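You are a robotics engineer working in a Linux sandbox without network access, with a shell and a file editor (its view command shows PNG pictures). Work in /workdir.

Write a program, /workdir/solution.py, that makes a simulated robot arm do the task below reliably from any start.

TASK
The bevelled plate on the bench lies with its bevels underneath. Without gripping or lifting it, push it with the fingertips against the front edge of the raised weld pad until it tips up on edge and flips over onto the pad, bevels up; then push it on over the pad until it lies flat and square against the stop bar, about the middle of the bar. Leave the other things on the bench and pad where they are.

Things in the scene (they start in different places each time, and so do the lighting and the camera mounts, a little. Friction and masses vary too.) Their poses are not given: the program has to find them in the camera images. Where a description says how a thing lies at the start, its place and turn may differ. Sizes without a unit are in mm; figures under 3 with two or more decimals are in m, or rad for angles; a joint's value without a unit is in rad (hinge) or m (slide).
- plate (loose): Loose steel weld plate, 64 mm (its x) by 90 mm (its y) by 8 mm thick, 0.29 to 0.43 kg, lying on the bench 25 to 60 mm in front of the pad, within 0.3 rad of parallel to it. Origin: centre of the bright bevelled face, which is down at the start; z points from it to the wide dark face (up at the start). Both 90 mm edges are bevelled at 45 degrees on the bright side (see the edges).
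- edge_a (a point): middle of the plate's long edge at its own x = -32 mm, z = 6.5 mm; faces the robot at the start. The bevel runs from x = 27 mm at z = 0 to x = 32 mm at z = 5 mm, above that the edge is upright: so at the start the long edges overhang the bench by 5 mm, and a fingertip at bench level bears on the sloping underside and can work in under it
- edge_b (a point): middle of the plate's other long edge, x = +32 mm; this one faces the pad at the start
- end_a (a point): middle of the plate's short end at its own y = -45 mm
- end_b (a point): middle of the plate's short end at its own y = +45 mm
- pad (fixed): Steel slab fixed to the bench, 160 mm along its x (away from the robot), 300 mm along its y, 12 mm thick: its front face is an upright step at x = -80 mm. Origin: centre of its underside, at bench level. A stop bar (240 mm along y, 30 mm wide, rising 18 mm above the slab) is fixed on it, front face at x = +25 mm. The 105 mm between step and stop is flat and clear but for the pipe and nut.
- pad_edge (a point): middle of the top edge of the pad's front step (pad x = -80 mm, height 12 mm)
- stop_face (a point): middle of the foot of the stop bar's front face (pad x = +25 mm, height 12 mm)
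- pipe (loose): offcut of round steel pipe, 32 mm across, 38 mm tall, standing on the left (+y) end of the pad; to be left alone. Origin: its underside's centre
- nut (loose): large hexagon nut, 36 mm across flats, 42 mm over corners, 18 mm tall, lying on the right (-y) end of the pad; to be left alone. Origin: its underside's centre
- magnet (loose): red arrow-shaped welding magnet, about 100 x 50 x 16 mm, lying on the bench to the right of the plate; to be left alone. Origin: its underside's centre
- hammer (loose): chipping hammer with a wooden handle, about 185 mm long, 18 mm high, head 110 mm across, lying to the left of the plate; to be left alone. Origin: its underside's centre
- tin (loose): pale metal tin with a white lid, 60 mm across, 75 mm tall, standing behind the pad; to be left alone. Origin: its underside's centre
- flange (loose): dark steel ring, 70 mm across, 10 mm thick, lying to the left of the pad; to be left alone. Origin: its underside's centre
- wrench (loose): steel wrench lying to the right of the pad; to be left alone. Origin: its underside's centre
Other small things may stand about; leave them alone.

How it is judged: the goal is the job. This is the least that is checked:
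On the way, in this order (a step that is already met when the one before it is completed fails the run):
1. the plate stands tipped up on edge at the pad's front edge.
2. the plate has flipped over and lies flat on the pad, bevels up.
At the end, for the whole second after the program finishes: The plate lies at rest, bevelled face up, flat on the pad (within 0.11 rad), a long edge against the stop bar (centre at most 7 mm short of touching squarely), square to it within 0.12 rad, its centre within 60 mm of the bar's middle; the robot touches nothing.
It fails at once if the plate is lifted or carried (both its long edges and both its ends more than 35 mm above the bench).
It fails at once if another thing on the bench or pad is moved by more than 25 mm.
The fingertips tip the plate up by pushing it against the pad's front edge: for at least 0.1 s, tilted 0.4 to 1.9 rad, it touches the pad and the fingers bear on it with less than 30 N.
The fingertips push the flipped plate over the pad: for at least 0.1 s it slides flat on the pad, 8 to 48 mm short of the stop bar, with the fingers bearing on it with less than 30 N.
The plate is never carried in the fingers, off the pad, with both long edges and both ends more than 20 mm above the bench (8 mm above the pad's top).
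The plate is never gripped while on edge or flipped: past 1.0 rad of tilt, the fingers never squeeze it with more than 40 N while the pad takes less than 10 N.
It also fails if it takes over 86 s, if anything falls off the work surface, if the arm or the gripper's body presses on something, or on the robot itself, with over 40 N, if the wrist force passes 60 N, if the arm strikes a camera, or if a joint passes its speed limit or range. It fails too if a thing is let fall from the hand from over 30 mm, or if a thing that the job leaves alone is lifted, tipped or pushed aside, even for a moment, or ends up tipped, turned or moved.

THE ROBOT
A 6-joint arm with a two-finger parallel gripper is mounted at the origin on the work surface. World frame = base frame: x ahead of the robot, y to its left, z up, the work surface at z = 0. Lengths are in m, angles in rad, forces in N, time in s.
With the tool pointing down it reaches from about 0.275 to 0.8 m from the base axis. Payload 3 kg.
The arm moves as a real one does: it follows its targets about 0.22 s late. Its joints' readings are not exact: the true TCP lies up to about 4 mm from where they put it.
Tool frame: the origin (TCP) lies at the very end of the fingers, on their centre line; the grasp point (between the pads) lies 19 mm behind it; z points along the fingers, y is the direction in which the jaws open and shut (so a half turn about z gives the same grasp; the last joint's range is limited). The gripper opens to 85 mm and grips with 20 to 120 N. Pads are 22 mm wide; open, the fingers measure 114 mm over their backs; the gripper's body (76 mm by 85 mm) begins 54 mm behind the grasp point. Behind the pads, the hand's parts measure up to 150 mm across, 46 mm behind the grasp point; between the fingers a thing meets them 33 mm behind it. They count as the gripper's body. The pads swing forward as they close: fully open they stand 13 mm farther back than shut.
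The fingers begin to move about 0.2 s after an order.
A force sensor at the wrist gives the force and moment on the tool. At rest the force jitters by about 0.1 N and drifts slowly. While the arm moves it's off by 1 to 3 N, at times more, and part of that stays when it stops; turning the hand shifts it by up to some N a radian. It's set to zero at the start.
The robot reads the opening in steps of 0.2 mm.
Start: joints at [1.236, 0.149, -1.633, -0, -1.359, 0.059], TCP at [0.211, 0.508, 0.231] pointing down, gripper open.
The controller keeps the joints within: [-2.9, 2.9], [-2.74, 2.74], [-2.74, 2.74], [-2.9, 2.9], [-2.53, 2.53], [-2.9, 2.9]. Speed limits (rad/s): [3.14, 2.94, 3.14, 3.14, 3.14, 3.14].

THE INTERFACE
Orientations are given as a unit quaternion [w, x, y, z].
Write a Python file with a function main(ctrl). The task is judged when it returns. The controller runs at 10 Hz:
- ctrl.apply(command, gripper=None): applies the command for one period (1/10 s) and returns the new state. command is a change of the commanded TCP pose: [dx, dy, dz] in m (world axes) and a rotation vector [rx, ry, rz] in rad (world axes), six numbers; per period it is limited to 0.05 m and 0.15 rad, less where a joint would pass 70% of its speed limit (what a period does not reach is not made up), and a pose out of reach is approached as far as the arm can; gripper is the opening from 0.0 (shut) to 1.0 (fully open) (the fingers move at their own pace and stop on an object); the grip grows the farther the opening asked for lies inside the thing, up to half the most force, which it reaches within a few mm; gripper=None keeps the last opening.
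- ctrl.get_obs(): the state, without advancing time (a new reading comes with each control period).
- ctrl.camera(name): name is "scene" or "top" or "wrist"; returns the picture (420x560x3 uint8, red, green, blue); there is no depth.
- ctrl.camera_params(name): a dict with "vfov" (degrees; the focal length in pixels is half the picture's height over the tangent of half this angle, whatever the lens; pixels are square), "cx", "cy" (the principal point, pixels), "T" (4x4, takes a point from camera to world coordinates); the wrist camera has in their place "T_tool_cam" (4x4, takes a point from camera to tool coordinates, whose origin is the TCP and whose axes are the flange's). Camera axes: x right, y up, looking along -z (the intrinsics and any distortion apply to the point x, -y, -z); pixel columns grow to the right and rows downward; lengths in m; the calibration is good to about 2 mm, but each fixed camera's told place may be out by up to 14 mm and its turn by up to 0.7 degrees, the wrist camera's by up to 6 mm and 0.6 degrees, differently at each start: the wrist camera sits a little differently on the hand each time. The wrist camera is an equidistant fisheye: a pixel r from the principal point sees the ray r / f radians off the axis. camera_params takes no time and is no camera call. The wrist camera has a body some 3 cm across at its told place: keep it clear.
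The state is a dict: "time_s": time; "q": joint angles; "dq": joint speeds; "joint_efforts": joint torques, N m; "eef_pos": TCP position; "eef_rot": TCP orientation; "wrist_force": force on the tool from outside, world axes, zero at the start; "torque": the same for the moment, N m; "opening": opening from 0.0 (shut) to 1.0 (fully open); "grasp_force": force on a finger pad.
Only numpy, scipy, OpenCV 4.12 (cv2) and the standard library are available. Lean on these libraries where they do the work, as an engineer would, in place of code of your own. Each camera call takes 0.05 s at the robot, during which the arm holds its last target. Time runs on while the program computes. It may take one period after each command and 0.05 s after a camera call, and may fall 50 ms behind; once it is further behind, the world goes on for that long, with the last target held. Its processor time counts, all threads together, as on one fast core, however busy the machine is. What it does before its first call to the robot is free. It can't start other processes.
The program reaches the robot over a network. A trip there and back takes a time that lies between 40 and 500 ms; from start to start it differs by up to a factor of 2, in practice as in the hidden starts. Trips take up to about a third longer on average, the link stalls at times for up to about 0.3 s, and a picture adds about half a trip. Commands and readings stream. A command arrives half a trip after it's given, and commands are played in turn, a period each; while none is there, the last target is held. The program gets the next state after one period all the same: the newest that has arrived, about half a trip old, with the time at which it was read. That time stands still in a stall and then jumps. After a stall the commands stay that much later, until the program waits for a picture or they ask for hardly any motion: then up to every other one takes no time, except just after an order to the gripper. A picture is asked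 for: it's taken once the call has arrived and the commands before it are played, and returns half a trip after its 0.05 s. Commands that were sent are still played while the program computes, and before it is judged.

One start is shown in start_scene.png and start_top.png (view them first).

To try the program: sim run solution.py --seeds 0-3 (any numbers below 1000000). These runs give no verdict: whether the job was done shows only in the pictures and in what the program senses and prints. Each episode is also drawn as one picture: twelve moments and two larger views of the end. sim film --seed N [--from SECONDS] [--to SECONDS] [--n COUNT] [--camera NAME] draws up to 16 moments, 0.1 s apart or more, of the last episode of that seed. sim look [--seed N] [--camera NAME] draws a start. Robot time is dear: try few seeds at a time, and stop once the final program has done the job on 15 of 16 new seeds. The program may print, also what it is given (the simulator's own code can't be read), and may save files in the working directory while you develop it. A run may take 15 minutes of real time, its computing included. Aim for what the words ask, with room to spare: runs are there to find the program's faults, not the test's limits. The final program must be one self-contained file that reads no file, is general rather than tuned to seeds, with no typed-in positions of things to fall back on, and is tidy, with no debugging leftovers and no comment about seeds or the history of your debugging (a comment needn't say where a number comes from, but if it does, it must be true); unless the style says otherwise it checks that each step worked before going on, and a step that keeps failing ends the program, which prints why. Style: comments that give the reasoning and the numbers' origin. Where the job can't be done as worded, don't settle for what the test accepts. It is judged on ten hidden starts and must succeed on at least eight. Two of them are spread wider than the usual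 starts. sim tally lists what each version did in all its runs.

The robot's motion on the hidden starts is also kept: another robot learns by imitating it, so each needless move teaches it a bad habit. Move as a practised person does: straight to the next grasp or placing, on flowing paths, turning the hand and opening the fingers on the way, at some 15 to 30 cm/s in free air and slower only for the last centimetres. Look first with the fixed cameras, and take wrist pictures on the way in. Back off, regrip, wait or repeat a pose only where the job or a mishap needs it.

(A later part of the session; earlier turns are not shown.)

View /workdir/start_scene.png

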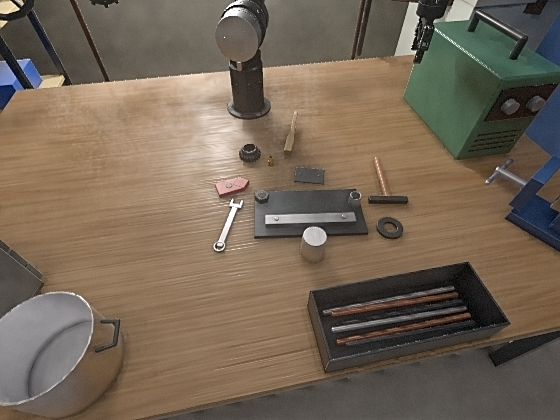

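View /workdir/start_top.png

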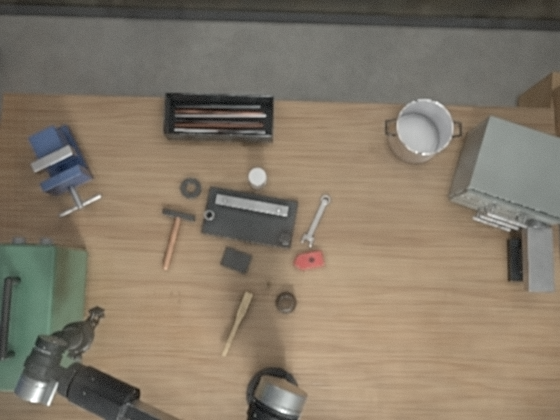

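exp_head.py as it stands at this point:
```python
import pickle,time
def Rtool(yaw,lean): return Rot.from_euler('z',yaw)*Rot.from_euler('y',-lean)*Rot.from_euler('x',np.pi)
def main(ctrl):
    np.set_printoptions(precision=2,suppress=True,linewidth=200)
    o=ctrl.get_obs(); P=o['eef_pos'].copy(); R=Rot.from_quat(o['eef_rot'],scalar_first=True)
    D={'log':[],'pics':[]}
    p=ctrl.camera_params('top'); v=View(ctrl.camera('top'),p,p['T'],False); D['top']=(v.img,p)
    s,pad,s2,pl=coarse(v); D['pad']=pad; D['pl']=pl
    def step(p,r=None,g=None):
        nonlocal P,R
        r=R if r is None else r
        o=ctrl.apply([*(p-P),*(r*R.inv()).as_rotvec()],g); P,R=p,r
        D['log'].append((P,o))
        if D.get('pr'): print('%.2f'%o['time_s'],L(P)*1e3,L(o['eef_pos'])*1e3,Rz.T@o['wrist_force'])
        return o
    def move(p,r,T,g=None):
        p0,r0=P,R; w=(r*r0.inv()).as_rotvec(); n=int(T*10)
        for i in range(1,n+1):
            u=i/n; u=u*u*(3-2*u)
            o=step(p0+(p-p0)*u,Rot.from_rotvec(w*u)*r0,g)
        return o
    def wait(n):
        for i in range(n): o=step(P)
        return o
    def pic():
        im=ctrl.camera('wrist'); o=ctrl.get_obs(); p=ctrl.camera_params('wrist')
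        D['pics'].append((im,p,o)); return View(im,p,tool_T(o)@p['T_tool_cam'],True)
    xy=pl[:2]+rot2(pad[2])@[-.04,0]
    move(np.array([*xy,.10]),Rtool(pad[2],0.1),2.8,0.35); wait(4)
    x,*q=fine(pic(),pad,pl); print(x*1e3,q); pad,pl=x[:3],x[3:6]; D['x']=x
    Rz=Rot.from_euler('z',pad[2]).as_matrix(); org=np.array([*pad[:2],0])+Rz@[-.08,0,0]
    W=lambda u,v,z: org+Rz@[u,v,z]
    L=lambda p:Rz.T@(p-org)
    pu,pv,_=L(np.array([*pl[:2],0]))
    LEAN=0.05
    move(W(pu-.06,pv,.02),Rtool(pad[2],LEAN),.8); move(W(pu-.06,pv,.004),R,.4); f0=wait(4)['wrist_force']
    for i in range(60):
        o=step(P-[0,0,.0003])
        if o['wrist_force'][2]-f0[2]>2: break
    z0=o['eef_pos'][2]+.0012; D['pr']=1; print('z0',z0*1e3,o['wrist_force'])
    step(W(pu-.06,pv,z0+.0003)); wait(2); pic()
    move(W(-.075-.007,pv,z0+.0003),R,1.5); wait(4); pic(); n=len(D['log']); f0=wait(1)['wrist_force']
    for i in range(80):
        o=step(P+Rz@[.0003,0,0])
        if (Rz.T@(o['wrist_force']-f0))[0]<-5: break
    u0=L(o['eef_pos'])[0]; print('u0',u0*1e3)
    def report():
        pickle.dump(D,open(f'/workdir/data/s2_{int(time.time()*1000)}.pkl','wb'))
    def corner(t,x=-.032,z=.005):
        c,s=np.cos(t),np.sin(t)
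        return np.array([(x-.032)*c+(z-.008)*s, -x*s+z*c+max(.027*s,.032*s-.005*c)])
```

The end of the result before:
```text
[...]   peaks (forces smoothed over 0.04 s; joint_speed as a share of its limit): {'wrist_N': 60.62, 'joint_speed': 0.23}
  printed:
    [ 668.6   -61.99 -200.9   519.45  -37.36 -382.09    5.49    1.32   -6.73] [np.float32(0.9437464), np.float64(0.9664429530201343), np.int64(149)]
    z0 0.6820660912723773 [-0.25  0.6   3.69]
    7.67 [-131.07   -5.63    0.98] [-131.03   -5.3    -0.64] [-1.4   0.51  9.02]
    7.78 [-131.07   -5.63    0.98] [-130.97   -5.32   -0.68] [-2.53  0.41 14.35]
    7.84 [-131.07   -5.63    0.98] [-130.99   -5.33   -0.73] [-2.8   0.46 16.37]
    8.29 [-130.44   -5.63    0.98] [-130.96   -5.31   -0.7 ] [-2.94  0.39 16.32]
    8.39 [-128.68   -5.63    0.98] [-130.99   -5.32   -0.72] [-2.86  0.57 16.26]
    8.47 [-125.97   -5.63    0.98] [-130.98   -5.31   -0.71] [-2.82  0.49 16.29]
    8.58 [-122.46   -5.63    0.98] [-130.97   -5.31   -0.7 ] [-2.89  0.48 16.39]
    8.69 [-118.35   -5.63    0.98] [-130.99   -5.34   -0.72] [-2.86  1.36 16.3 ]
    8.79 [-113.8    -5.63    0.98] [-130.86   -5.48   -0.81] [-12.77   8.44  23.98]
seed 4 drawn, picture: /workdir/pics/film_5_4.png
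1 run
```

```bash
cd /workdir; python3 - <<'E'
s=open('exp_head.py').read()
s=s.replace("move(W(pu-.06,pv,.004),R,.4); f0=wait(4)['wrist_force']","move(W(pu-.06,pv,.007),R,.4); o=wait(8); f0=o['wrist_force']; off=L(P)-L(o['eef_pos']); print('off',off*1e3)")
s=s.replace("+.0012; D","+off[2]+.0008; D")
s=s.replace("u0=L(o['eef_pos'])[0];","u0=L(o['eef_pos'])[0]+off[0];")
s=s.replace("wait(4); pic(); n=","o=wait(7); off=L(P)-L(o['eef_pos']); pic(); n=")
open('exp_head.py','w').write(s)
E
cat lib0.py lib1.py exp_head.py e1.py > probe2.py; sim run probe2.py --seeds 4
```

```text
seed 4: stopped at 10.27 s: the force at the wrist passed 60 N (10.27 s, 0.15 s of it while the program computed)
  peaks (forces smoothed over 0.04 s; joint_speed as a share of its limit): {'wrist_N': 60.25, 'joint_speed': 0.23}
  printed:
    [ 668.6   -61.99 -200.9   519.45  -37.36 -382.09    5.49    1.32   -6.73] [np.float32(0.9437464), np.float64(0.9664429530201343), np.int64(149)]
    off [-0.14 -0.28 -0.74]
    z0 -0.4827635389125354 [-0.36  0.43  4.05]
    9.08 [-131.07   -5.63   -0.18] [-131.01   -5.31   -0.62] [-1.46  0.37  9.4 ]
    9.17 [-131.07   -5.63   -0.18] [-130.99   -5.3    -0.68] [-2.42  0.22 13.69]
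    9.26 [-131.07   -5.63   -0.18] [-130.99   -5.3    -0.72] [-3.01  0.29 16.96]
    9.68 [-130.44   -5.63   -0.18] [-130.98   -5.31   -0.71] [-3.    0.34 16.87]
    9.78 [-128.68   -5.63   -0.18] [-130.99   -5.32   -0.74] [-3.02  0.2  16.83]
    9.88 [-125.97   -5.63   -0.18] [-130.99   -5.31   -0.72] [-3.    0.23 16.92]
    9.98 [-122.46   -5.63   -0.18] [-130.99   -5.3    -0.72] [-2.88  0.1  16.83]
    10.07 [-118.35   -5.63   -0.18] [-130.97   -5.32   -0.75] [-3.24  0.27 21.66]
    10.18 [-113.8    -5.63   -0.18] [-130.82   -5.43   -0.94] [-19.59   7.89  42.15]
seed 4 drawn, picture: /workdir/pics/film_6_4.png
1 run
```

```bash
cd /workdir; python3 - <<'E'
s=open('exp_head.py').read()
s=s[:s.index("    for i in range(60):\n        o=step(P-[0,0,.0003])")]
s+='''
    n=len(D['log'])
    for d in ([0,0,.001],[0,0,.001],[0,0,-.001],[0,0,-.001],[.001,0,0],[.001,0,0],[-.001,0,0],[-.001,0,0]):
        step(P+Rz@d); wait(11)
    for i in range(60):
        o=step(P-[0,0,.0003])
        if o['wrist_force'][2]-f0[2]>2: break
    wait(12)
    for i in range(6):
        step(P+[0,0,.001]); wait(11)
    D['Rz']=Rz; D['org']=org; D['n']=n
    pickle.dump(D,open('/workdir/data/id.pkl','wb'))
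'''
open('e2.py','w').write(s)
E
cat lib0.py lib1.py e2.py > probe3.py; sim run probe3.py --seeds 4; python3 - <<'E'
import pickle,numpy as np
np.set_printoptions(precision=2,suppress=True,linewidth=200)
D=pickle.load(open('data/id.pkl','rb')); L=lambda p:D['Rz'].T@(p-D['org'])*1e3
for p,o in D['log'][D['n']-10:]: print('%.2f'%o['time_s'],L(p)[[0,2]],L(o['eef_pos'])[[0,2]],(D['Rz'].T@o['wrist_force'])[[0,2]],o['joint_efforts'][[1,2,4]])
E
```

```text
seed 4: ran (28.57 s, 0.15 s of it while the program computed)
  peaks (forces smoothed over 0.04 s; joint_speed as a share of its limit): {'wrist_N': 27.64, 'joint_speed': 0.23}
  printed:
    [ 668.6   -61.99 -200.9   519.45  -37.36 -382.09    5.49    1.32   -6.73] [np.float32(0.9437464), np.float64(0.9664429530201343), np.int64(149)]
    off [-0.14 -0.28 -0.74]
seed 4 drawn, picture: /workdir/pics/film_7_4.png
1 run
4.95 [-131.07    9.03] [-129.48   36.3 ] [-0.78 -0.34] [-1.41  6.36  2.38]
5.08 [-131.07    7.  ] [-130.61   26.13] [-0.35 -0.45] [-4.61  5.83  2.32]
5.17 [-131.07    7.  ] [-130.76   21.76] [0.09 0.02] [1.47 5.06 2.56]
5.28 [-131.07    7.  ] [-130.56   18.09] [0.19 0.47] [4.8  4.77 2.6 ]
5.38 [-131.07    7.  ] [-130.63   13.96] [-0.62  0.22] [1.57 5.11 2.38]
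5.48 [-131.07    7.  ] [-130.99   10.23] [ 0.44 -0.37] [-2.27  5.28  2.28]
5.57 [-131.07    7.  ] [-131.13    8.7 ] [0.18 0.09] [-1.9   5.13  2.34]
5.66 [-131.07    7.  ] [-131.04    8.09] [-0.05 -0.14] [-0.29  4.9   2.28]
5.74 [-131.07    7.  ] [-130.96    7.89] [0.24 0.1 ] [0.57 4.8  2.35]
5.88 [-131.07    7.  ] [-130.93    7.74] [-0.06 -0.03] [0.84 4.81 2.36]
5.97 [-131.07    8.  ] [-130.94    7.69] [ 0.11 -0.08] [0.8  4.82 2.39]
6.08 [-131.07    8.  ] [-130.97    7.61] [ 0.08 -0.04] [0.83 4.8  2.34]
6.17 [-131.07    8.  ] [-130.96    7.61] [ 0.03 -0.08] [-1.48  4.93  2.17]
6.28 [-131.07    8.  ] [-130.97    7.6 ] [0.02 0.03] [-6.35  5.32  1.55]
6.37 [-131.07    8.  ] [-130.99    7.59] [-0.1   0.01] [-9.78  5.55  0.89]
6.46 [-131.07    8.  ] [-130.98    7.61] [-0.06 -0.03] [-12.97   5.72   0.39]
6.58 [-131.07    8.  ] [-130.98    7.6 ] [ 0.14 -0.13] [-17.07   6.02  -0.27]
6.67 [-131.07    8.  ] [-131.     7.6] [ 0.05 -0.01] [-20.54   6.26  -0.77]
6.78 [-131.07    8.  ] [-130.98    7.61] [-0.04 -0.08] [-24.03   6.54  -1.28]
6.86 [-131.07    8.  ] [-130.96    7.62] [ 0.03 -0.04] [-27.06   6.69  -1.76]
6.94 [-131.07    8.  ] [-130.98    7.61] [-0.    0.03] [-29.98   6.9   -2.23]
7.07 [-131.07    8.  ] [-131.02    7.6 ] [0.1  0.06] [-34.36   7.19  -2.6 ]
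7.17 [-131.07    9.  ] [-131.55    7.59] [ 0.13 -0.  ] [-38.23   7.49  -2.03]
7.27 [-131.07    9.  ] [-131.57    7.57] [0.17 0.01] [-41.4    7.66  -2.14]
7.37 [-131.07    9.  ] [-131.57    7.58] [0.31 0.03] [-47.17   8.04  -2.39]
7.47 [-131.07    9.  ] [-131.62    8.05] [0.18 0.16] [-44.84   8.66  -2.1 ]
7.57 [-131.07    9.  ] [-131.52    8.77] [0.12 0.25] [-42.72   9.21  -2.1 ]
7.67 [-131.07    9.  ] [-131.37    9.16] [ 0.16 -0.17] [-43.05   9.77  -2.19]
7.78 [-131.07    9.  ] [-131.32    9.29] [ 0.09 -0.16] [-43.51  10.33  -2.2 ]
7.84 [-131.07    9.  ] [-131.35    9.28] [ 0.21 -0.28] [-43.66  10.59  -2.14]
7.98 [-131.07    9.  ] [-131.37    9.29] [ 0.17 -0.26] [-43.69  11.34  -2.11]
8.07 [-131.07    9.  ] [-131.37    9.3 ] [ 0.15 -0.33] [-43.69  11.84  -2.19]
8.18 [-131.07    9.  ] [-131.33    9.35] [-0.01 -0.32] [-43.67  12.32  -2.1 ]
8.26 [-131.07    9.  ] [-131.33    9.35] [ 0.22 -0.35] [-43.67  12.76  -2.13]
8.38 [-131.07    8.  ] [-131.34    9.34] [ 0.25 -0.39] [-43.69  13.37  -2.11]
8.47 [-131.07    8.  ] [-131.33    9.34] [ 0.21 -0.35] [-43.67  13.84  -2.17]
8.57 [-131.07    8.  ] [-131.34    9.35] [ 0.11 -0.33] [-41.96  14.21  -2.  ]
8.68 [-131.07    8.  ] [-131.33    9.34] [ 0.03 -0.27] [-36.42  14.4   -1.32]
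8.78 [-131.07    8.  ] [-131.33    9.34] [ 0.2  -0.26] [-32.5   14.64  -0.67]
8.88 [-131.07    8.  ] [-131.31    9.37] [ 0.21 -0.39] [-28.87  14.78  -0.03]
8.98 [-131.07    8.  ] [-131.34    9.32] [ 0.08 -0.39] [-24.86  15.06   0.54]
9.08 [-131.07    8.  ] [-131.34    9.34] [ 0.18 -0.27] [-21.11  15.34   1.03]
9.17 [-131.07    8.  ] [-131.33    9.33] [ 0.12 -0.14] [-18.03  15.5    1.59]
9.26 [-131.07    8.  ] [-131.34    9.34] [ 0.14 -0.15] [-14.59  15.73   1.96]
9.36 [-131.07    8.  ] [-131.36    9.31] [ 0.29 -0.23] [-10.89  15.99   2.5 ]
9.47 [-131.07    8.  ] [-131.2     9.35] [ 0.31 -0.1 ] [-6.54 16.3   2.65]
9.57 [-131.07    7.  ] [-130.76    9.37] [0.22 0.01] [-2.83 16.54  2.24]
9.68 [-131.07    7.  ] [-130.73    9.38] [ 0.17 -0.15] [ 0.85 16.74  2.4 ]
9.78 [-131.07    7.  ] [-130.75    9.36] [ 0.19 -0.16] [ 6.43 16.82  2.67]
9.88 [-131.07    7.  ] [-130.84    8.71] [-0.08  0.18] [ 1.22 16.76  2.39]
9.97 [-131.07    7.  ] [-130.86    7.97] [0.13 0.21] [-0.26 16.71  2.3 ]
10.07 [-131.07    7.  ] [-131.03    7.68] [-0.03 -0.19] [ 0.15 16.63  2.38]
10.17 [-131.07    7.  ] [-131.01    7.59] [ 0.09 -0.03] [ 0.71 16.57  2.36]
10.28 [-131.07    7.  ] [-130.99    7.59] [-0.13  0.05] [ 0.82 16.59  2.38]
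10.38 [-131.07    7.  ] [-130.98    7.58] [0.05 0.01] [ 0.78 16.57  2.39]
10.46 [-131.07    7.  ] [-131.01    7.56] [-0.02 -0.06] [ 0.84 16.57  2.35]
10.57 [-131.07    7.  ] [-130.99    7.57] [-0.01  0.11] [ 0.83 16.52  2.42]
10.66 [-131.07    7.  ] [-130.97    7.57] [0.08 0.03] [ 0.77 16.51  2.33]
10.78 [-130.07    7.  ] [-130.98    7.58] [ 0.02 -0.03] [ 0.83 16.51  2.38]
10.88 [-130.07    7.  ] [-131.01    7.56] [ 0.02 -0.02] [ 0.78 16.47  2.39]
10.97 [-130.07    7.  ] [-130.98    7.58] [-0.   -0.09] [ 3.37 17.78  2.33]
11.07 [-130.07    7.  ] [-131.12    7.36] [-0.03  0.2 ] [ 2.5  21.21  2.22]
11.17 [-130.07    7.  ] [-131.48    6.76] [-0.02  0.19] [-0.18 23.78  2.13]
11.26 [-130.07    7.  ] [-131.62    6.48] [-0.08  0.22] [ 0.05 26.28  2.08]
11.38 [-130.07    7.  ] [-131.66    6.44] [-0.16  0.18] [ 0.4  29.35  1.93]
11.47 [-130.07    7.  ] [-130.87    6.92] [ 0.34 -0.12] [ 0.24 26.59  1.84]
11.57 [-130.07    7.  ] [-130.26    7.32] [ 0.02 -0.17] [ 0.08 26.39  1.78]
11.68 [-130.07    7.  ] [-130.05    7.42] [ 0.31 -0.18] [-0.18 26.83  1.64]
11.78 [-130.07    7.  ] [-129.99    7.42] [ 0.22 -0.22] [-0.33 26.88  1.56]
11.87 [-130.07    7.  ] [-129.93    7.46] [ 0.25 -0.05] [-0.48 26.87  1.5 ]
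11.98 [-129.07    7.  ] [-129.89    7.48] [ 0.23 -0.01] [-0.68 26.89  1.4 ]
12.07 [-129.07    7.  ] [-129.86    7.51] [0.17 0.  ] [-0.77 26.9   1.34]
12.17 [-129.07    7.  ] [-129.83    7.52] [0.25 0.06] [ 1.1  27.42  1.25]
12.28 [-129.07    7.  ] [-129.23    7.88] [0.4  0.16] [ 4.8  26.91  1.05]
12.30 [-129.07    7.  ] [-129.05    7.91] [ 0.   -0.23] [ 2.9  26.62  0.97]
12.45 [-129.07    7.  ] [-128.85    7.55] [ 0.1  -0.06] [-0.19 26.79  0.64]
12.58 [-129.07    7.  ] [-128.84    7.47] [ 0.24 -0.08] [ 0.45 26.92  0.39]
12.67 [-129.07    7.  ] [-128.79    7.5 ] [0.13 0.04] [ 0.29 26.89  0.31]
12.77 [-129.07    7.  ] [-128.76    7.52] [0.11 0.08] [ 0.14 26.83  0.13]
12.88 [-129.07    7.  ] [-128.78    7.51] [0.14 0.11] [-0.02 26.87 -0.1 ]
12.97 [-129.07    7.  ] [-128.77    7.53] [0.09 0.19] [-0.16 26.9  -0.23]
13.07 [-129.07    7.  ] [-128.76    7.52] [0.13 0.06] [-0.27 26.87 -0.38]
13.18 [-130.07    7.  ] [-128.77    7.51] [ 0.1  -0.07] [-0.41 26.85 -0.59]
13.26 [-130.07    7.  ] [-128.78    7.52] [ 0.04 -0.  ] [-0.5  26.9  -0.72]
13.38 [-130.07    7.  ] [-128.74    7.54] [-0.04  0.08] [-2.77 25.82 -0.96]
13.47 [-130.07    7.  ] [-128.75    7.53] [0.17 0.14] [-8.45 22.72 -1.02]
13.55 [-130.07    7.  ] [-128.75    7.53] [0.09 0.06] [-12.51  20.25  -1.08]
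13.68 [-130.07    7.  ] [-128.77    7.52] [0.06 0.12] [-18.45  16.62  -1.17]
13.77 [-130.07    7.  ] [-128.74    7.53] [-0.03  0.03] [-22.05  14.38  -1.17]
13.87 [-130.07    7.  ] [-128.77    7.52] [0.18 0.02] [-26.47  11.79  -1.34]
13.97 [-130.07    7.  ] [-128.77    7.52] [0.08 0.11] [-31.26   8.93  -1.41]
14.07 [-130.07    7.  ] [-128.74    7.54] [0.2  0.06] [-35.71   6.37  -1.48]
14.18 [-130.07    7.  ] [-128.76    7.52] [-0.03  0.11] [-40.5    3.5   -1.61]
14.25 [-130.07    7.  ] [-128.76    7.52] [0.6  0.27] [-43.42   2.83  -1.67]
14.38 [-131.07    7.  ] [-129.9    6.8] [-0.05  0.16] [-48.93   5.34  -1.76]
14.44 [-131.07    7.  ] [-130.11    6.79] [0.24 0.14] [-45.79   5.24  -1.77]
14.57 [-131.07    7.  ] [-129.78    7.47] [0.14 0.2 ] [-44.02   4.23  -1.93]
14.66 [-131.07    7.  ] [-130.01    7.6 ] [0.25 0.28] [-44.21   4.44  -1.88]
14.78 [-131.07    7.  ] [-130.61    7.57] [ 0.16 -0.05] [-43.3    5.13  -1.87]
14.88 [-131.07    7.  ] [-130.78    7.58] [ 0.22 -0.  ] [-43.47   4.93  -1.89]
14.94 [-131.07    7.  ] [-130.82    7.58] [0.1  0.03] [-43.66   4.85  -1.89]
15.07 [-131.07    7.  ] [-130.87    7.56] [0.17 0.04] [-43.77   4.82  -1.88]
15.18 [-131.07    7.  ] [-130.87    7.56] [0.21 0.06] [-43.82   4.82  -1.84]
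15.26 [-131.07    7.  ] [-130.96    7.54] [0.41 0.1 ] [-43.89   4.83  -1.81]
15.38 [-131.07    7.  ] [-131.01    7.55] [0.19 0.05] [-43.85   4.81  -1.85]
15.48 [-131.07    7.  ] [-131.04    7.54] [-0.04  0.1 ] [-43.79   4.83  -1.84]
15.57 [-131.07    6.7 ] [-131.02    7.55] [0.11 0.03] [-43.86   4.85  -1.87]
15.67 [-131.07    6.4 ] [-131.04    7.53] [0.23 0.04] [-43.83   4.85  -1.82]
15.78 [-131.07    6.1 ] [-131.03    7.54] [0.21 0.08] [-43.3    4.81  -1.8 ]
15.86 [-131.07    5.8 ] [-131.06    7.52] [0.08 0.22] [-41.82   4.78  -1.67]
15.98 [-131.07    5.5 ] [-131.09    7.5 ] [0.13 0.04] [-37.75   4.84  -1.14]
16.05 [-131.07    5.2 ] [-131.12    7.49] [-0.01 -0.01] [-34.89   4.8   -0.73]
16.18 [-131.07    4.9 ] [-131.2     7.44] [-0.03  0.07] [-27.79   4.78   0.24]
16.27 [-131.07    4.6 ] [-131.23    7.41] [-0.02 -0.15] [-21.68   4.78   1.13]
16.37 [-131.07    4.3 ] [-131.28    7.38] [ 0.06 -0.07] [-14.66   4.81   2.11]
16.47 [-131.07    4.  ] [-131.18    7.36] [-0.32  0.2 ] [-5.82  4.88  2.71]
16.57 [-131.07    3.7 ] [-130.36    7.37] [ 0.38 -0.23] [4.87 4.76 2.28]
16.68 [-131.07    3.4 ] [-130.38    6.81] [0.26 0.01] [2.55 4.54 2.37]
16.77 [-131.07    3.1 ] [-130.64    5.79] [0.01 0.03] [0.37 4.2  2.39]
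16.88 [-131.07    2.8 ] [-130.79    5.04] [-0.04 -0.06] [0.3  3.84 2.44]
16.98 [-131.07    2.5 ] [-130.83    4.56] [0.02 0.06] [0.61 3.38 2.41]
17.07 [-131.07    2.2 ] [-130.82    4.18] [-0.02  0.19] [0.76 2.93 2.41]
17.17 [-131.07    1.9 ] [-130.79    3.9 ] [-0.22  0.19] [0.86 2.41 2.37]
17.27 [-131.07    1.6 ] [-130.93    3.48] [-0.08  0.12] [1.   4.21 2.3 ]
17.38 [-131.07    1.3 ] [-131.52    2.78] [-0.03  0.22] [0.71 5.24 2.42]
17.48 [-131.07    1.  ] [-131.45    2.49] [0.26 0.11] [0.78 5.49 2.38]
17.57 [-131.07    0.7 ] [-131.41    2.24] [0.31 0.23] [0.78 5.9  2.35]
17.68 [-131.07    0.4 ] [-131.35    1.96] [0.34 0.19] [0.84 6.26 2.42]
17.77 [-131.07    0.1 ] [-131.33    1.69] [0.5  0.16] [0.78 6.49 2.41]
17.88 [-131.07   -0.2 ] [-131.27    1.4 ] [0.06 0.07] [0.78 6.69 2.39]
17.98 [-131.07   -0.5 ] [-131.22    1.15] [0.17 0.07] [0.78 6.77 2.38]
18.06 [-131.07   -0.8 ] [-131.22    0.91] [0.18 0.32] [0.79 6.89 2.35]
18.14 [-131.07   -1.1 ] [-131.14    0.7 ] [0.15 0.23] [0.79 6.85 2.37]
18.25 [-131.07   -1.4 ] [-131.11    0.4 ] [ 0.18 -0.02] [0.73 6.83 2.39]
18.38 [-131.07   -1.7 ] [-131.05    0.04] [0.28 0.01] [0.78 6.71 2.37]
18.48 [-131.07   -2.  ] [-131.04   -0.24] [0.08 0.15] [0.75 6.55 2.42]
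18.56 [-131.07   -2.3 ] [-130.98   -0.44] [-0.23  1.24] [0.83 6.33 2.46]
18.68 [-131.07   -2.6 ] [-130.99   -0.61] [-1.39  7.98] [3.42 5.97 2.75]
18.77 [-131.07   -2.6 ] [-130.96   -0.66] [-2.29 12.87] [5.23 5.8  3.07]
18.88 [-131.07   -2.6 ] [-130.95   -0.74] [-3.66 18.73] [7.37 5.63 3.45]
18.98 [-131.07   -2.6 ] [-130.96   -0.79] [-4.62 23.23] [8.89 5.52 3.71]
19.07 [-131.07   -2.6 ] [-130.96   -0.8 ] [-5.18 25.61] [9.8  5.49 3.82]
19.16 [-131.07   -2.6 ] [-130.93   -0.82] [-5.4  26.53] [10.07  5.44  3.92]
19.28 [-131.07   -2.6 ] [-130.94   -0.82] [-5.52 26.85] [10.26  5.46  3.99]
19.38 [-131.07   -2.6 ] [-130.94   -0.82] [-5.56 27.07] [10.33  5.42  4.  ]
19.48 [-131.07   -2.6 ] [-130.95   -0.83] [-5.48 27.08] [10.38  5.4   4.01]
19.57 [-131.07   -2.6 ] [-130.93   -0.82] [-5.59 27.17] [10.35  5.37  4.03]
19.66 [-131.07   -2.6 ] [-130.96   -0.84] [-5.64 27.2 ] [10.37  5.42  4.  ]
19.76 [-131.07   -2.6 ] [-130.92   -0.81] [-5.54 27.02] [10.39  5.38  3.99]
19.88 [-131.07   -2.6 ] [-130.93   -0.82] [-5.59 27.02] [10.35  5.4   4.05]
19.98 [-131.07   -1.6 ] [-130.95   -0.83] [-5.65 27.22] [10.33  5.42  4.01]
20.07 [-131.07   -1.6 ] [-130.93   -0.81] [-5.59 27.21] [10.35  5.42  4.04]
20.18 [-131.07   -1.6 ] [-130.92   -0.81] [-5.45 27.18] [8.54 5.42 3.82]
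20.27 [-131.07   -1.6 ] [-130.93   -0.82] [-5.44 27.13] [4.31 5.76 3.43]
20.37 [-131.07   -1.6 ] [-130.93   -0.82] [-5.57 27.08] [2.19 5.86 3.03]
20.46 [-131.07   -1.6 ] [-130.95   -0.83] [-5.49 27.17] [1.37 5.89 2.91]
20.58 [-131.07   -1.6 ] [-130.95   -0.83] [-5.57 27.22] [0.96 5.9  2.74]
20.67 [-131.07   -1.6 ] [-130.93   -0.82] [-5.55 27.16] [0.86 5.96 2.7 ]
20.77 [-131.07   -1.6 ] [-130.93   -0.82] [-5.52 27.21] [0.82 5.94 2.71]
20.84 [-131.07   -1.6 ] [-130.96   -0.85] [-5.51 27.19] [0.76 5.91 2.7 ]
20.98 [-131.07   -1.6 ] [-130.96   -0.83] [-5.67 27.09] [0.8  5.95 2.71]
21.06 [-131.07   -1.6 ] [-130.94   -0.83] [-5.55 27.14] [0.73 5.91 2.67]
21.16 [-131.07   -0.6 ] [-130.95   -0.82] [-5.63 27.28] [0.77 5.9  2.72]
21.27 [-131.07   -0.6 ] [-130.94   -0.82] [-5.7  27.21] [0.74 5.95 2.66]
21.38 [-131.07   -0.6 ] [-130.94   -0.82] [-5.57 27.23] [-1.4   5.99  2.51]
21.48 [-131.07   -0.6 ] [-130.95   -0.83] [-5.69 27.19] [-5.8   6.26  2.02]
21.57 [-131.07   -0.6 ] [-130.94   -0.82] [-5.54 27.12] [-7.48  6.36  1.68]
21.68 [-131.07   -0.6 ] [-130.94   -0.83] [-5.65 27.17] [-8.29  6.41  1.49]
21.77 [-131.07   -0.6 ] [-130.93   -0.82] [-5.7  27.22] [-8.54  6.42  1.43]
21.84 [-131.07   -0.6 ] [-130.93   -0.82] [-5.64 27.24] [-8.65  6.46  1.34]
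21.98 [-131.07   -0.6 ] [-130.92   -0.81] [-5.58 27.27] [-8.73  6.41  1.36]
22.07 [-131.07   -0.6 ] [-130.93   -0.82] [-5.6 27.2] [-8.78  6.44  1.34]
22.18 [-131.07   -0.6 ] [-130.93   -0.82] [-5.56 27.11] [-8.73  6.43  1.35]
22.28 [-131.07   -0.6 ] [-130.93   -0.81] [-5.61 27.1 ] [-8.83  6.44  1.42]
22.38 [-131.07    0.4 ] [-130.94   -0.82] [-5.45 27.28] [-8.81  6.45  1.37]
22.47 [-131.07    0.4 ] [-130.95   -0.83] [-5.62 27.2 ] [-8.77  6.45  1.39]
22.57 [-131.07    0.4 ] [-130.95   -0.83] [-5.63 27.27] [-10.55   6.55   1.26]
22.64 [-131.07    0.4 ] [-130.95   -0.82] [-5.68 27.2 ] [-13.94   6.71   0.89]
22.75 [-131.07    0.4 ] [-130.95   -0.83] [-5.65 27.16] [-16.67   6.86   0.46]
22.87 [-131.07    0.4 ] [-130.93   -0.82] [-5.69 27.3 ] [-17.72   6.92   0.18]
22.98 [-131.07    0.4 ] [-130.96   -0.83] [-5.58 27.21] [-18.11   7.03   0.06]
23.08 [-131.07    0.4 ] [-130.95   -0.83] [-5.76 27.18] [-18.21   6.97   0.07]
23.18 [-131.07    0.4 ] [-130.93   -0.82] [-5.65 27.16] [-18.28   7.02   0.06]
23.27 [-131.07    0.4 ] [-130.9    -0.81] [-5.63 27.29] [-18.3    7.01   0.05]
23.37 [-131.07    0.4 ] [-130.94   -0.82] [-5.73 27.15] [-18.38   7.01   0.06]
23.48 [-131.07    0.4 ] [-130.94   -0.82] [-5.62 27.32] [-18.33   6.95   0.04]
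23.57 [-131.07    1.4 ] [-130.97   -0.84] [-5.55 27.15] [-18.35   6.98   0.09]
23.68 [-131.07    1.4 ] [-130.93   -0.82] [-5.65 27.1 ] [-18.37   6.99   0.02]
23.77 [-131.07    1.4 ] [-130.92   -0.81] [-5.59 27.26] [-19.69   7.04  -0.06]
23.88 [-131.07    1.4 ] [-130.95   -0.84] [-5.69 27.23] [-24.84   7.31  -0.61]
23.97 [-131.07    1.4 ] [-130.94   -0.82] [-5.58 27.23] [-26.42   7.42  -0.9 ]
24.06 [-131.07    1.4 ] [-130.92   -0.8 ] [-5.63 27.3 ] [-27.23   7.46  -1.1 ]
24.17 [-131.07    1.4 ] [-130.94   -0.84] [-5.69 27.18] [-27.62   7.54  -1.19]
24.27 [-131.07    1.4 ] [-130.94   -0.83] [-5.63 27.12] [-27.75   7.53  -1.23]
24.38 [-131.07    1.4 ] [-130.95   -0.82] [-5.63 27.24] [-27.81   7.54  -1.26]
24.48 [-131.07    1.4 ] [-130.95   -0.83] [-5.55 27.23] [-27.8    7.5   -1.25]
24.57 [-131.07    1.4 ] [-130.93   -0.82] [-5.8  27.17] [-27.87   7.54  -1.24]
24.66 [-131.07    1.4 ] [-130.95   -0.83] [-5.66 27.25] [-27.84   7.52  -1.31]
24.78 [-131.07    2.4 ] [-130.95   -0.82] [-5.66 27.16] [-27.83   7.51  -1.27]
24.87 [-131.07    2.4 ] [-130.96   -0.84] [-5.62 27.05] [-27.86   7.54  -1.31]
24.98 [-131.07    2.4 ] [-130.95   -0.82] [-5.3  27.06] [-29.6    7.61  -1.32]
25.07 [-131.07    2.4 ] [-130.98   -0.81] [-2.66 25.64] [-34.11   7.88  -1.74]
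25.17 [-131.07    2.4 ] [-130.97   -0.81] [-2.86 25.66] [-35.89   8.02  -2.08]
25.27 [-131.07    2.4 ] [-130.98   -0.8 ] [-1.93 24.96] [-36.82   8.01  -2.07]
25.38 [-131.07    2.4 ] [-131.    -0.8] [-0.28 24.23] [-37.11   8.06  -2.13]
25.48 [-131.07    2.4 ] [-131.01   -0.8 ] [-0.13 24.21] [-37.21   8.05  -2.16]
25.54 [-131.07    2.4 ] [-131.02   -0.81] [-0.22 24.2 ] [-37.27   8.07  -2.18]
25.68 [-131.07    2.4 ] [-131.     -0.79] [-0.26 24.22] [-37.31   8.07  -2.19]
25.78 [-131.07    2.4 ] [-130.99   -0.78] [-0.28 24.2 ] [-37.33   8.05  -2.18]
25.88 [-131.07    2.4 ] [-131.01   -0.79] [-0.2  24.13] [-37.32   8.09  -2.19]
25.95 [-131.07    3.4 ] [-131.     -0.79] [-0.29 24.28] [-37.31   8.07  -2.2 ]
26.07 [-131.07    3.4 ] [-131.02   -0.8 ] [-0.37 24.1 ] [-37.34   8.1   -2.2 ]
26.18 [-131.07    3.4 ] [-131.03   -0.76] [-0.07 19.42] [-35.81   8.17  -2.34]
26.27 [-131.07    3.4 ] [-131.01   -0.58] [1.39 7.62] [-39.52   8.44  -2.51]
26.38 [-131.07    3.4 ] [-131.06   -0.57] [1.56 5.01] [-41.02   8.59  -2.96]
26.47 [-131.07    3.4 ] [-131.18   -0.48] [1.66 2.27] [-45.6    8.93  -3.34]
26.57 [-131.07    3.4 ] [-132.39    0.25] [-0.16 -0.  ] [-46.41   9.91  -1.75]
26.64 [-131.07    3.4 ] [-132.15    1.24] [0.07 0.07] [-44.16  10.5   -2.13]
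26.74 [-131.07    3.4 ] [-131.73    2.38] [ 0.15 -0.13] [-42.96  11.43  -2.13]
26.88 [-131.07    3.4 ] [-131.6     3.13] [-0.25  0.14] [-43.35  12.64  -2.13]
26.97 [-131.07    3.4 ] [-131.55    3.36] [-0.1  -0.16] [-43.63  13.45  -2.15]
27.04 [-131.07    3.4 ] [-131.58    3.43] [-0.17 -0.08] [-43.77  14.16  -2.13]
```

```bash
cd /workdir; python3 - <<'E'
s=open('exp_head.py').read()
a=s.index("    move(W(pu-.06,pv,.02)"); b=s.index("    def report")
s=s[:a]+'''    Z=.002
    move(W(pu-.07,pv,.02),Rtool(pad[2],LEAN),.8); move(W(pu-.06,pv,Z),R,.6)
    D['pr']=1
    move(W(-.075-.007,pv,Z),R,1.2); f0=wait(3)['wrist_force']
    for i in range(80):
        o=step(P+Rz@[.0005,0,0])
        if (Rz.T@(o['wrist_force']-f0))[0]<-6: break
    u0=L(P)[0]; print('u0',u0*1e3)
'''+s[b:]
s=s.replace("Rz.T@o['wrist_force'])\n","Rz.T@o['wrist_force'],o['joint_efforts'][[1,2,4]])\n")
open('exp2.py','w').write(s)
E
cat > e1.py <<'E'
    wait(6)
    for t in np.radians(np.arange(0,61,1.5)):
        c=corner(t)-corner(0)
        o=step(W(u0+c[0],pv,Z+c[1]))
    wait(6)
    for i in range(50):
        o=step(P+Rz@[.001,0,0])
        if np.linalg.norm(o['wrist_force'])>35: break
    wait(3); pic()
    report()
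E
cat lib0.py lib1.py exp2.py e1.py > probe2.py; sim run probe2.py --seeds 4
```

```text
seed 4: ran (20.98 s, 0.38 s of it while the program computed)
  peaks (forces smoothed over 0.04 s; joint_speed as a share of its limit): {'wrist_N': 38.84, 'joint_speed': 0.23}
  printed:
    [ 668.68  -61.74 -202.62  519.59  -36.96 -382.96    5.63    1.34   -6.68] [np.float32(0.9435335), np.float64(0.9664429530201343), np.int64(149)]
    5.76 [-130.06   -5.73    2.  ] [-140.     -6.41    9.18] [0.17 0.5  0.27] [ 4.21 30.49  2.59]
    5.90 [-127.4    -5.73    2.  ] [-135.18   -5.95    5.17] [-0.15  0.17  0.08] [-1.45 25.77  2.26]
    6.00 [-123.37   -5.73    2.  ] [-132.96   -5.75    3.46] [ 0.1   0.27 -0.2 ] [-1.98 26.59  2.18]
    6.09 [-118.32   -5.73    2.  ] [-131.46   -5.69    2.77] [ 0.08  0.75 -0.2 ] [ 1.87 28.01  2.28]
    6.19 [-112.59   -5.73    2.  ] [-129.02   -5.58    2.72] [-0.5   0.69  0.07] [ 4.85 28.56  2.25]
    6.29 [-106.51   -5.73    2.  ] [-125.28   -5.43    2.81] [-0.61  0.37  0.24] [ 5.61 28.6   1.57]
    6.38 [-100.44   -5.73    2.  ] [-120.88   -5.33    2.82] [-1.19  0.35  0.22] [ 5.19 28.53  0.25]
    6.46 [-94.71  -5.73   2.  ] [-116.93   -5.35    2.64] [-3.4  -0.83  0.93] [ 4.17 30.41 -1.25]
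    6.59 [-89.66  -5.73   2.  ] [-109.76   -5.5     2.56] [-3.61 -0.48  1.33] [ 3.04 29.54 -1.25]
    6.69 [-85.63  -5.73   2.  ] [-104.26   -5.32    2.52] [-2.86 -0.78  1.35] [ 1.8  29.21 -1.36]
    6.79 [-82.96  -5.73   2.  ] [-98.62  -5.31   2.52] [-3.11  0.86  0.12] [ 0.23 28.89 -1.33]
    6.88 [-82.    -5.73   2.  ] [-94.22  -5.29   2.5 ] [-2.88  0.81  1.  ] [-1.23 28.41 -1.39]
    6.98 [-82.    -5.73   2.  ] [-89.31  -5.35   2.49] [-2.25  0.84  1.84] [-2.84 27.8  -1.28]
    7.08 [-82.    -5.73   2.  ] [-85.87  -5.43   2.45] [-3.34  0.67  1.71] [-4.61 27.17 -1.26]
    7.19 [-82.    -5.73   2.  ] [-83.59  -5.48   2.48] [-3.42  0.55  2.37] [-5.01 27.22 -1.14]
    7.28 [-81.5   -5.73   2.  ] [-82.78  -5.52   2.45] [-3.21  0.81  2.29] [-3.98 27.88 -1.19]
    7.38 [-81.    -5.73   2.  ] [-82.32  -5.53   2.49] [-2.94  0.71  1.29] [-3.45 28.33 -1.29]
    7.49 [-80.5   -5.73   2.  ] [-82.03  -5.53   2.51] [-2.62  0.7   0.59] [-2.88 28.81 -1.5 ]
    7.60 [-80.    -5.73   2.  ] [-81.61  -5.52   2.56] [-2.2   0.8   0.11] [-2.91 28.84 -1.68]
    7.68 [-79.5   -5.73   2.  ] [-81.2   -5.48   2.54] [-1.97  0.61 -0.31] [-3.31 28.69 -1.91]
    7.78 [-79.    -5.73   2.  ] [-80.76  -5.5    2.58] [-1.92  0.97 -0.24] [-3.39 28.61 -1.62]
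    7.86 [-78.5   -5.73   2.  ] [-80.63  -5.53   2.57] [-2.04  1.02 -0.16] [-3.29 28.52 -1.44]
    8.00 [-78.    -5.73   2.  ] [-79.92  -5.56   2.55] [-2.41  1.14  0.03] [-3.36 28.68 -1.51]
    8.08 [-77.5   -5.73   2.  ] [-79.48  -5.56   2.55] [-2.21  0.71 -0.16] [-3.36 28.69 -1.5 ]
    8.19 [-77.    -5.73   2.  ] [-78.92  -5.54   2.57] [-2.11  0.23  0.07] [-3.51 28.65 -1.54]
    8.29 [-76.5   -5.73   2.  ] [-78.57  -5.36   2.53] [-2.72  0.6   0.83] [-3.29 28.73 -1.33]
    8.39 [-76.    -5.73   2.  ] [-78.07  -5.34   2.53] [-3.98  0.81  0.93] [-3.33 28.82 -1.28]
    8.47 [-75.5   -5.73   2.  ] [-78.03  -5.37   2.44] [-5.6   1.09  3.1 ] [-2.96 29.42 -0.67]
    8.58 [-75.    -5.73   2.  ] [-77.96  -5.39   2.37] [-8.04  1.16  5.17] [-2.53 30.13 -0.06]
    8.69 [-74.5   -5.73   2.  ] [-77.9  -5.4   2.3] [-10.01   1.61   7.29] [-2.09 30.69  0.46]
    u0 -74.49999999999952
    8.79 [-74.5   -5.73   2.  ] [-77.84  -5.42   2.26] [-12.27   1.77   9.22] [-1.74 31.19  0.97]
    8.89 [-74.5   -5.73   2.  ] [-77.81  -5.43   2.19] [-14.6    2.07  11.3 ] [-1.32 31.71  1.53]
    9.00 [-74.5   -5.73   2.  ] [-77.77  -5.45   2.09] [-16.16   2.3   12.65] [-1.73 32.13  2.06]
    9.10 [-74.5   -5.73   2.  ] [-77.74  -5.48   2.07] [-17.32   2.42  14.11] [-1.41 32.26  2.35]
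    9.18 [-74.5   -5.73   2.  ] [-77.73  -5.45   2.07] [-17.86   2.43  14.34] [-1.09 32.41  2.45]
    9.28 [-74.5   -5.73   2.  ] [-77.73  -5.45   2.06] [-17.89   2.46  14.35] [-0.98 32.54  2.47]
    9.38 [-74.5   -5.73   2.  ] [-77.73  -5.46   2.06] [-18.05   2.46  14.72] [-0.91 32.62  2.5 ]
    9.49 [-74.56  -5.73   3.54] [-77.71  -5.46   2.07] [-18.06   2.45  14.67] [-0.96 32.56  2.55]
    9.59 [-74.57  -5.73   5.08] [-77.74  -5.46   2.04] [-18.22   2.33  14.59] [-0.88 32.55  2.52]
    9.69 [-74.54  -5.73   6.61] [-77.73  -5.47   2.06] [-17.57   2.4   14.41] [-4.01 32.56  2.36]
    9.79 [-74.46  -5.73   8.14] [-77.76  -5.45   2.14] [-15.6    2.51  12.02] [-13.17  32.25   1.9 ]
    9.89 [-74.34  -5.73   9.66] [-77.82  -5.48   2.25] [-12.86   2.73   8.31] [-24.59  31.89   1.11]
    9.99 [-74.18  -5.73  11.17] [-77.91  -5.5    2.41] [-9.44  3.2   3.93] [-36.53  31.59   0.23]
    10.08 [-73.98  -5.73  12.67] [-78.03  -5.53   2.57] [-6.72  3.42 -0.29] [-47.36  31.4   -0.53]
    10.19 [-73.73  -5.73  14.16] [-78.06  -5.59   2.96] [-4.64  3.01 -1.82] [-55.72  30.95  -1.14]
    10.29 [-73.43  -5.73  15.64] [-78.01  -5.58   4.32] [-5.12  2.27 -1.59] [-52.06  30.95  -0.94]
    10.39 [-73.1   -5.73  17.1 ] [-77.94  -5.57   5.87] [-5.31  1.99 -1.91] [-51.47  31.31  -0.75]
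    10.47 [-72.72  -5.73  18.55] [-77.86  -5.57   7.09] [-5.68  1.61 -1.52] [-51.49  31.53  -0.69]
    10.59 [-72.29  -5.73  19.99] [-77.72  -5.55   8.78] [-6.14  1.4  -1.62] [-51.54  31.86  -0.55]
    10.68 [-71.83  -5.73  21.41] [-77.56  -5.55   9.98] [-6.34  1.25 -1.01] [-51.49  32.1   -0.48]
    10.80 [-71.32  -5.73  22.81] [-77.31  -5.5   11.75] [-6.67  0.7  -1.09] [-51.47  32.49  -0.29]
    10.89 [-70.78  -5.73  24.2 ] [-77.1   -5.78  13.02] [-8.28  3.47 -0.5 ] [-51.45  32.78  -0.1 ]
    10.99 [-70.19  -5.73  25.57] [-76.85  -5.85  14.38] [-8.46  4.04 -0.44] [-51.36  33.13   0.  ]
    11.08 [-69.56  -5.73  26.91] [-76.59  -5.67  15.62] [-8.99  2.9   0.23] [-51.28  33.35   0.17]
    11.19 [-68.89  -5.73  28.24] [-76.26  -5.72  17.05] [-9.82  2.9   0.22] [-51.24  33.72   0.4 ]
    11.28 [-68.18  -5.73  29.55] [-75.98  -5.75  18.16] [-10.74   3.2    0.96] [-51.18  34.06   0.51]
    11.40 [-67.43  -5.73  30.83] [-75.51  -5.77  19.78] [-11.88   3.77   1.21] [-51.08  34.53   0.9 ]
    11.49 [-66.64  -5.73  32.09] [-75.13  -5.78  20.96] [-12.27   3.75   1.47] [-51.04  34.96   1.13]
    11.58 [-65.81  -5.73  33.33] [-74.78  -5.8   22.09] [-13.61   3.72   1.9 ] [-50.91  35.35   1.37]
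    11.69 [-64.94  -5.73  34.54] [-74.28  -5.82  23.43] [-14.8    4.06   2.88] [-50.79  35.83   1.7 ]
    11.79 [-64.04  -5.73  35.72] [-73.83  -5.84  24.64] [-15.78   4.14   3.95] [-50.65  36.32   2.01]
    11.90 [-63.1   -5.73  36.88] [-73.31  -5.75  25.91] [-17.22   2.72   4.8 ] [-50.47  36.79   2.36]
    12.00 [-62.13  -5.73  38.02] [-72.83  -5.76  27.04] [-18.3    3.18   5.69] [-50.29  37.34   2.75]
    12.10 [-61.11  -5.73  39.12] [-72.31  -5.76  28.15] [-20.03   3.31   6.59] [-50.08  37.8    3.19]
    12.18 [-60.07  -5.73  40.19] [-71.87  -5.76  29.11] [-21.5    3.81   7.75] [-49.29  38.33   3.58]
    12.29 [-58.99  -5.73  41.24] [-71.24  -5.77  30.38] [-23.56   3.68   8.57] [-47.53  38.92   4.09]
    12.39 [-57.88  -5.73  42.25] [-70.6   -5.76  31.6 ] [-25.37   3.49  10.87] [-45.3   39.44   4.53]
    12.46 [-56.73  -5.73  43.42] [-70.15  -5.78  32.43] [-26.59   3.6   11.56] [-43.44  39.77   4.93]
    12.60 [-55.55  -5.73  44.56] [-69.08  -5.76  34.28] [-29.75   3.84  14.21] [-38.59  40.44   5.71]
    12.68 [-54.35  -5.73  45.67] [-68.35  -5.75  35.45] [-30.79   3.73  16.09] [-35.4   40.71   6.12]
    12.80 [-53.11  -5.73  46.74] [-67.24  -5.76  37.17] [-33.41   3.08  18.68] [-30.96  40.89   6.78]
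    12.88 [-51.84  -5.73  47.77] [-64.85  -5.71  38.67] [-0.73 -0.47  0.47] [-27.83  34.56   4.  ]
    12.99 [-50.55  -5.73  48.78] [-57.41  -5.07  42.76] [0.72 0.51 0.24] [-28.8   26.17   1.12]
    13.08 [-49.22  -5.73  49.74] [-55.19  -5.07  44.35] [-0.16  0.89  0.05] [-31.2   28.36   0.11]
    13.19 [-47.87  -5.73  50.67] [-52.99  -4.95  45.94] [-0.26  0.75 -0.23] [-31.15  29.11  -1.81]
    13.28 [-46.5   -5.73  51.57] [-51.28  -4.82  47.37] [0.06 0.97 0.15] [-28.78  28.78  -2.64]
    13.39 [-45.1   -5.73  52.43] [-50.06  -4.86  49.43] [-0.34  1.1  -0.09] [-21.89  28.93  -2.05]
    13.48 [-45.1   -5.73  52.43] [-48.65  -4.83  51.05] [-0.21  0.63 -0.06] [-13.18  28.96  -2.21]
    13.57 [-45.1   -5.73  52.43] [-47.29  -4.78  52.62] [ 0.06  0.79 -0.42] [-2.78 28.99 -2.22]
    13.70 [-45.1   -5.73  52.43] [-45.49  -4.76  54.02] [-0.12  0.97  0.03] [-2.63 27.74 -2.1 ]
    13.78 [-45.1   -5.73  52.43] [-45.13  -4.96  53.71] [-0.18  0.63  0.  ] [-5.15 27.99 -2.12]
    13.88 [-45.1   -5.73  52.43] [-45.1   -5.42  53.26] [ 0.07  0.68 -0.12] [-5.32 28.62 -2.12]
    14.00 [-45.1   -5.73  52.43] [-45.12  -5.44  53.04] [ 0.09  0.76 -0.01] [-4.74 28.71 -2.16]
    14.09 [-44.1   -5.73  52.43] [-45.06  -5.42  53.03] [ 0.27  0.72 -0.02] [-4.49 28.68 -2.16]
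    14.20 [-43.1   -5.73  52.43] [-45.05  -5.43  53.01] [0.09 0.44 0.09] [-4.4  28.74 -2.18]
    14.30 [-42.1   -5.73  52.43] [-45.02  -5.43  52.99] [ 0.02  0.65 -0.18] [-3.22 29.3  -2.17]
    14.39 [-41.1   -5.73  52.43] [-44.61  -5.43  53.02] [0.02 0.67 0.  ] [-2.98 29.35 -2.15]
    14.46 [-40.1   -5.73  52.43] [-44.11  -5.42  53.04] [0.11 0.3  0.32] [-3.31 29.11 -2.11]
    14.59 [-39.1   -5.73  52.43] [-42.89  -5.43  53.01] [-0.11  0.39  0.24] [-3.8  28.9  -2.16]
    14.68 [-38.1   -5.73  52.43] [-42.12  -5.44  52.98] [-0.17  0.87  0.01] [-3.96 29.   -2.15]
    14.79 [-37.1   -5.73  52.43] [-40.98  -5.46  52.96] [ 0.04  0.36 -0.09] [-4.07 28.97 -2.13]
    14.89 [-36.1   -5.73  52.43] [-40.    -5.47  52.97] [ 0.16  0.57 -0.52] [-4.18 28.95 -2.17]
    14.96 [-35.1   -5.73  52.43] [-39.35  -5.5   52.96] [-0.07  0.43 -0.07] [-4.19 28.96 -2.15]
    15.09 [-34.1   -5.73  52.43] [-38.02  -5.49  52.95] [-0.12  0.07 -0.31] [-4.31 28.96 -2.17]
    15.19 [-33.1   -5.73  52.43] [-37.    -5.48  52.99] [ 0.16  0.44 -0.31] [-4.38 28.95 -2.15]
    15.28 [-32.1   -5.73  52.43] [-36.09  -5.51  52.97] [0.17 0.3  0.03] [-4.49 28.95 -2.16]
    15.39 [-31.1   -5.73  52.43] [-35.01  -5.5   52.97] [0.3  0.39 0.22] [-4.6  28.97 -2.13]
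    15.50 [-30.1   -5.73  52.43] [-33.92  -5.52  52.99] [-0.16  0.65  0.  ] [-4.63 28.99 -2.21]
    15.59 [-29.1   -5.73  52.43] [-33.01  -5.52  52.98] [0.03 0.6  0.03] [-4.68 29.02 -2.13]
    15.69 [-28.1   -5.73  52.43] [-32.01  -5.53  52.97] [-0.4   0.45  0.3 ] [-4.73 29.   -2.18]
    15.79 [-27.1   -5.73  52.43] [-30.99  -5.53  52.99] [-0.27  0.46  0.21] [-4.87 29.   -2.13]
    15.88 [-26.1   -5.73  52.43] [-30.18  -5.53  52.97] [0.14 0.38 0.28] [-4.9  29.04 -2.17]
    15.98 [-25.1   -5.73  52.43] [-29.07  -5.54  53.  ] [-0.19  0.38 -0.22] [-5.02 29.07 -2.17]
    16.07 [-24.1   -5.73  52.43] [-28.16  -5.54  52.98] [-0.28  0.2  -0.06] [-5.04 29.02 -2.12]
    16.20 [-23.1   -5.73  52.43] [-26.91  -5.55  53.  ] [-0.58  0.52 -0.16] [-5.13 29.06 -2.16]
    16.29 [-22.1   -5.73  52.43] [-25.98  -5.57  53.  ] [-0.54  0.13 -0.19] [-5.17 28.99 -2.16]
    16.38 [-21.1   -5.73  52.43] [-25.15  -5.56  52.99] [-0.3   0.35 -0.11] [-5.27 29.05 -2.14]
    16.48 [-20.1   -5.73  52.43] [-24.06  -5.59  53.  ] [-0.34  0.56  0.46] [-5.33 29.03 -2.16]
    16.58 [-19.1   -5.73  52.43] [-23.05  -5.58  53.02] [ 0.36  0.05 -0.34] [-5.4  29.06 -2.14]
    16.69 [-18.1   -5.73  52.43] [-21.98  -5.58  52.99] [0.22 0.43 0.1 ] [-5.51 29.04 -2.17]
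    16.79 [-17.1   -5.73  52.43] [-21.    -5.59  52.96] [-0.18  0.52  0.14] [-5.57 29.08 -2.12]
    16.89 [-16.1   -5.73  52.43] [-19.96  -5.6   53.02] [-0.2   0.46  0.  ] [-5.61 29.08 -2.16]
    16.99 [-15.1   -5.73  52.43] [-18.99  -5.61  52.98] [-0.21  0.51  0.12] [-5.73 29.09 -2.12]
    17.09 [-14.1   -5.73  52.43] [-17.95  -5.61  53.02] [-0.04  0.75  0.01] [-5.82 29.1  -2.2 ]
    17.18 [-13.1   -5.73  52.43] [-17.14  -5.63  52.99] [-0.33  0.52  0.04] [-5.87 29.15 -2.16]
    17.30 [-12.1   -5.73  52.43] [-15.88  -5.62  53.  ] [-0.26  0.72  0.04] [-5.97 29.13 -2.16]
    17.39 [-11.1   -5.73  52.43] [-14.95  -5.64  53.01] [0.12 0.62 0.26] [-5.99 29.16 -2.14]
    17.49 [-10.1   -5.73  52.43] [-13.95  -5.64  53.01] [ 0.28  0.74 -0.06] [-6.1  29.11 -2.19]
    17.59 [-9.1  -5.73 52.43] [-13.    -5.65  52.97] [0.04 0.82 0.01] [-6.14 29.15 -2.17]
    17.70 [-8.1  -5.73 52.43] [-11.88  -5.64  53.  ] [0.23 0.92 0.01] [-6.29 29.15 -2.17]
    17.79 [-7.1  -5.73 52.43] [-10.95  -5.65  53.01] [0.18 0.81 0.12] [-6.37 29.11 -2.13]
    17.90 [-6.1  -5.73 52.43] [-9.87 -5.68 53.02] [-0.24  1.   -0.25] [-6.36 29.16 -2.18]
    17.99 [-5.1  -5.73 52.43] [-8.94 -5.68 53.02] [ 0.13  0.76 -0.12] [-6.43 29.2  -2.18]
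    18.08 [-4.1  -5.73 52.43] [-8.02 -5.65 53.02] [0.34 0.35 0.18] [-6.53 29.19 -2.17]
    18.16 [-3.1  -5.73 52.43] [-7.27 -5.68 53.02] [ 0.23  0.72 -0.02] [-6.56 29.16 -2.13]
    18.27 [-2.1  -5.73 52.43] [-6.22 -5.67 53.  ] [ 0.06  0.22 -0.36] [-6.7  29.18 -2.12]
    18.39 [-1.1  -5.73 52.43] [-4.95 -5.68 53.01] [ 0.12  0.11 -0.09] [-6.7  29.18 -2.15]
    18.49 [-0.1  -5.73 52.43] [-3.95 -5.71 53.01] [-0.12  0.47 -0.07] [-6.86 29.27 -2.12]
    18.57 [ 0.9  -5.73 52.43] [-3.11 -5.69 53.02] [-0.44  0.26 -0.19] [-6.87 29.24 -2.17]
    18.69 [ 1.9  -5.73 52.43] [-1.95 -5.69 53.01] [-0.49  0.55  0.11] [-7.01 29.26 -2.19]
    18.79 [ 2.9  -5.73 52.43] [-0.92 -5.72 53.04] [-0.35  0.49 -0.03] [-7.05 29.25 -2.16]
    18.90 [ 3.9  -5.73 52.43] [ 0.14 -5.72 53.01] [-0.25  0.1   0.26] [-7.15 29.26 -2.19]
    18.99 [ 4.9  -5.73 52.43] [ 1.06 -5.72 53.03] [0.02 0.44 0.39] [-7.19 29.26 -2.16]
    19.08 [ 4.9  -5.73 52.43] [ 1.98 -5.73 53.03] [ 0.14  0.4  -0.03] [-7.27 29.27 -2.16]
    19.18 [ 4.9  -5.73 52.43] [ 2.91 -5.73 53.02] [ 0.08  0.79 -0.16] [-7.33 29.3  -2.16]
    19.29 [ 4.9  -5.73 52.43] [ 4.03 -5.75 53.01] [ 0.31  0.44 -0.18] [-8.51 28.73 -2.19]
seed 4 drawn, picture: /workdir/pics/film_8_4.png
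1 run
```

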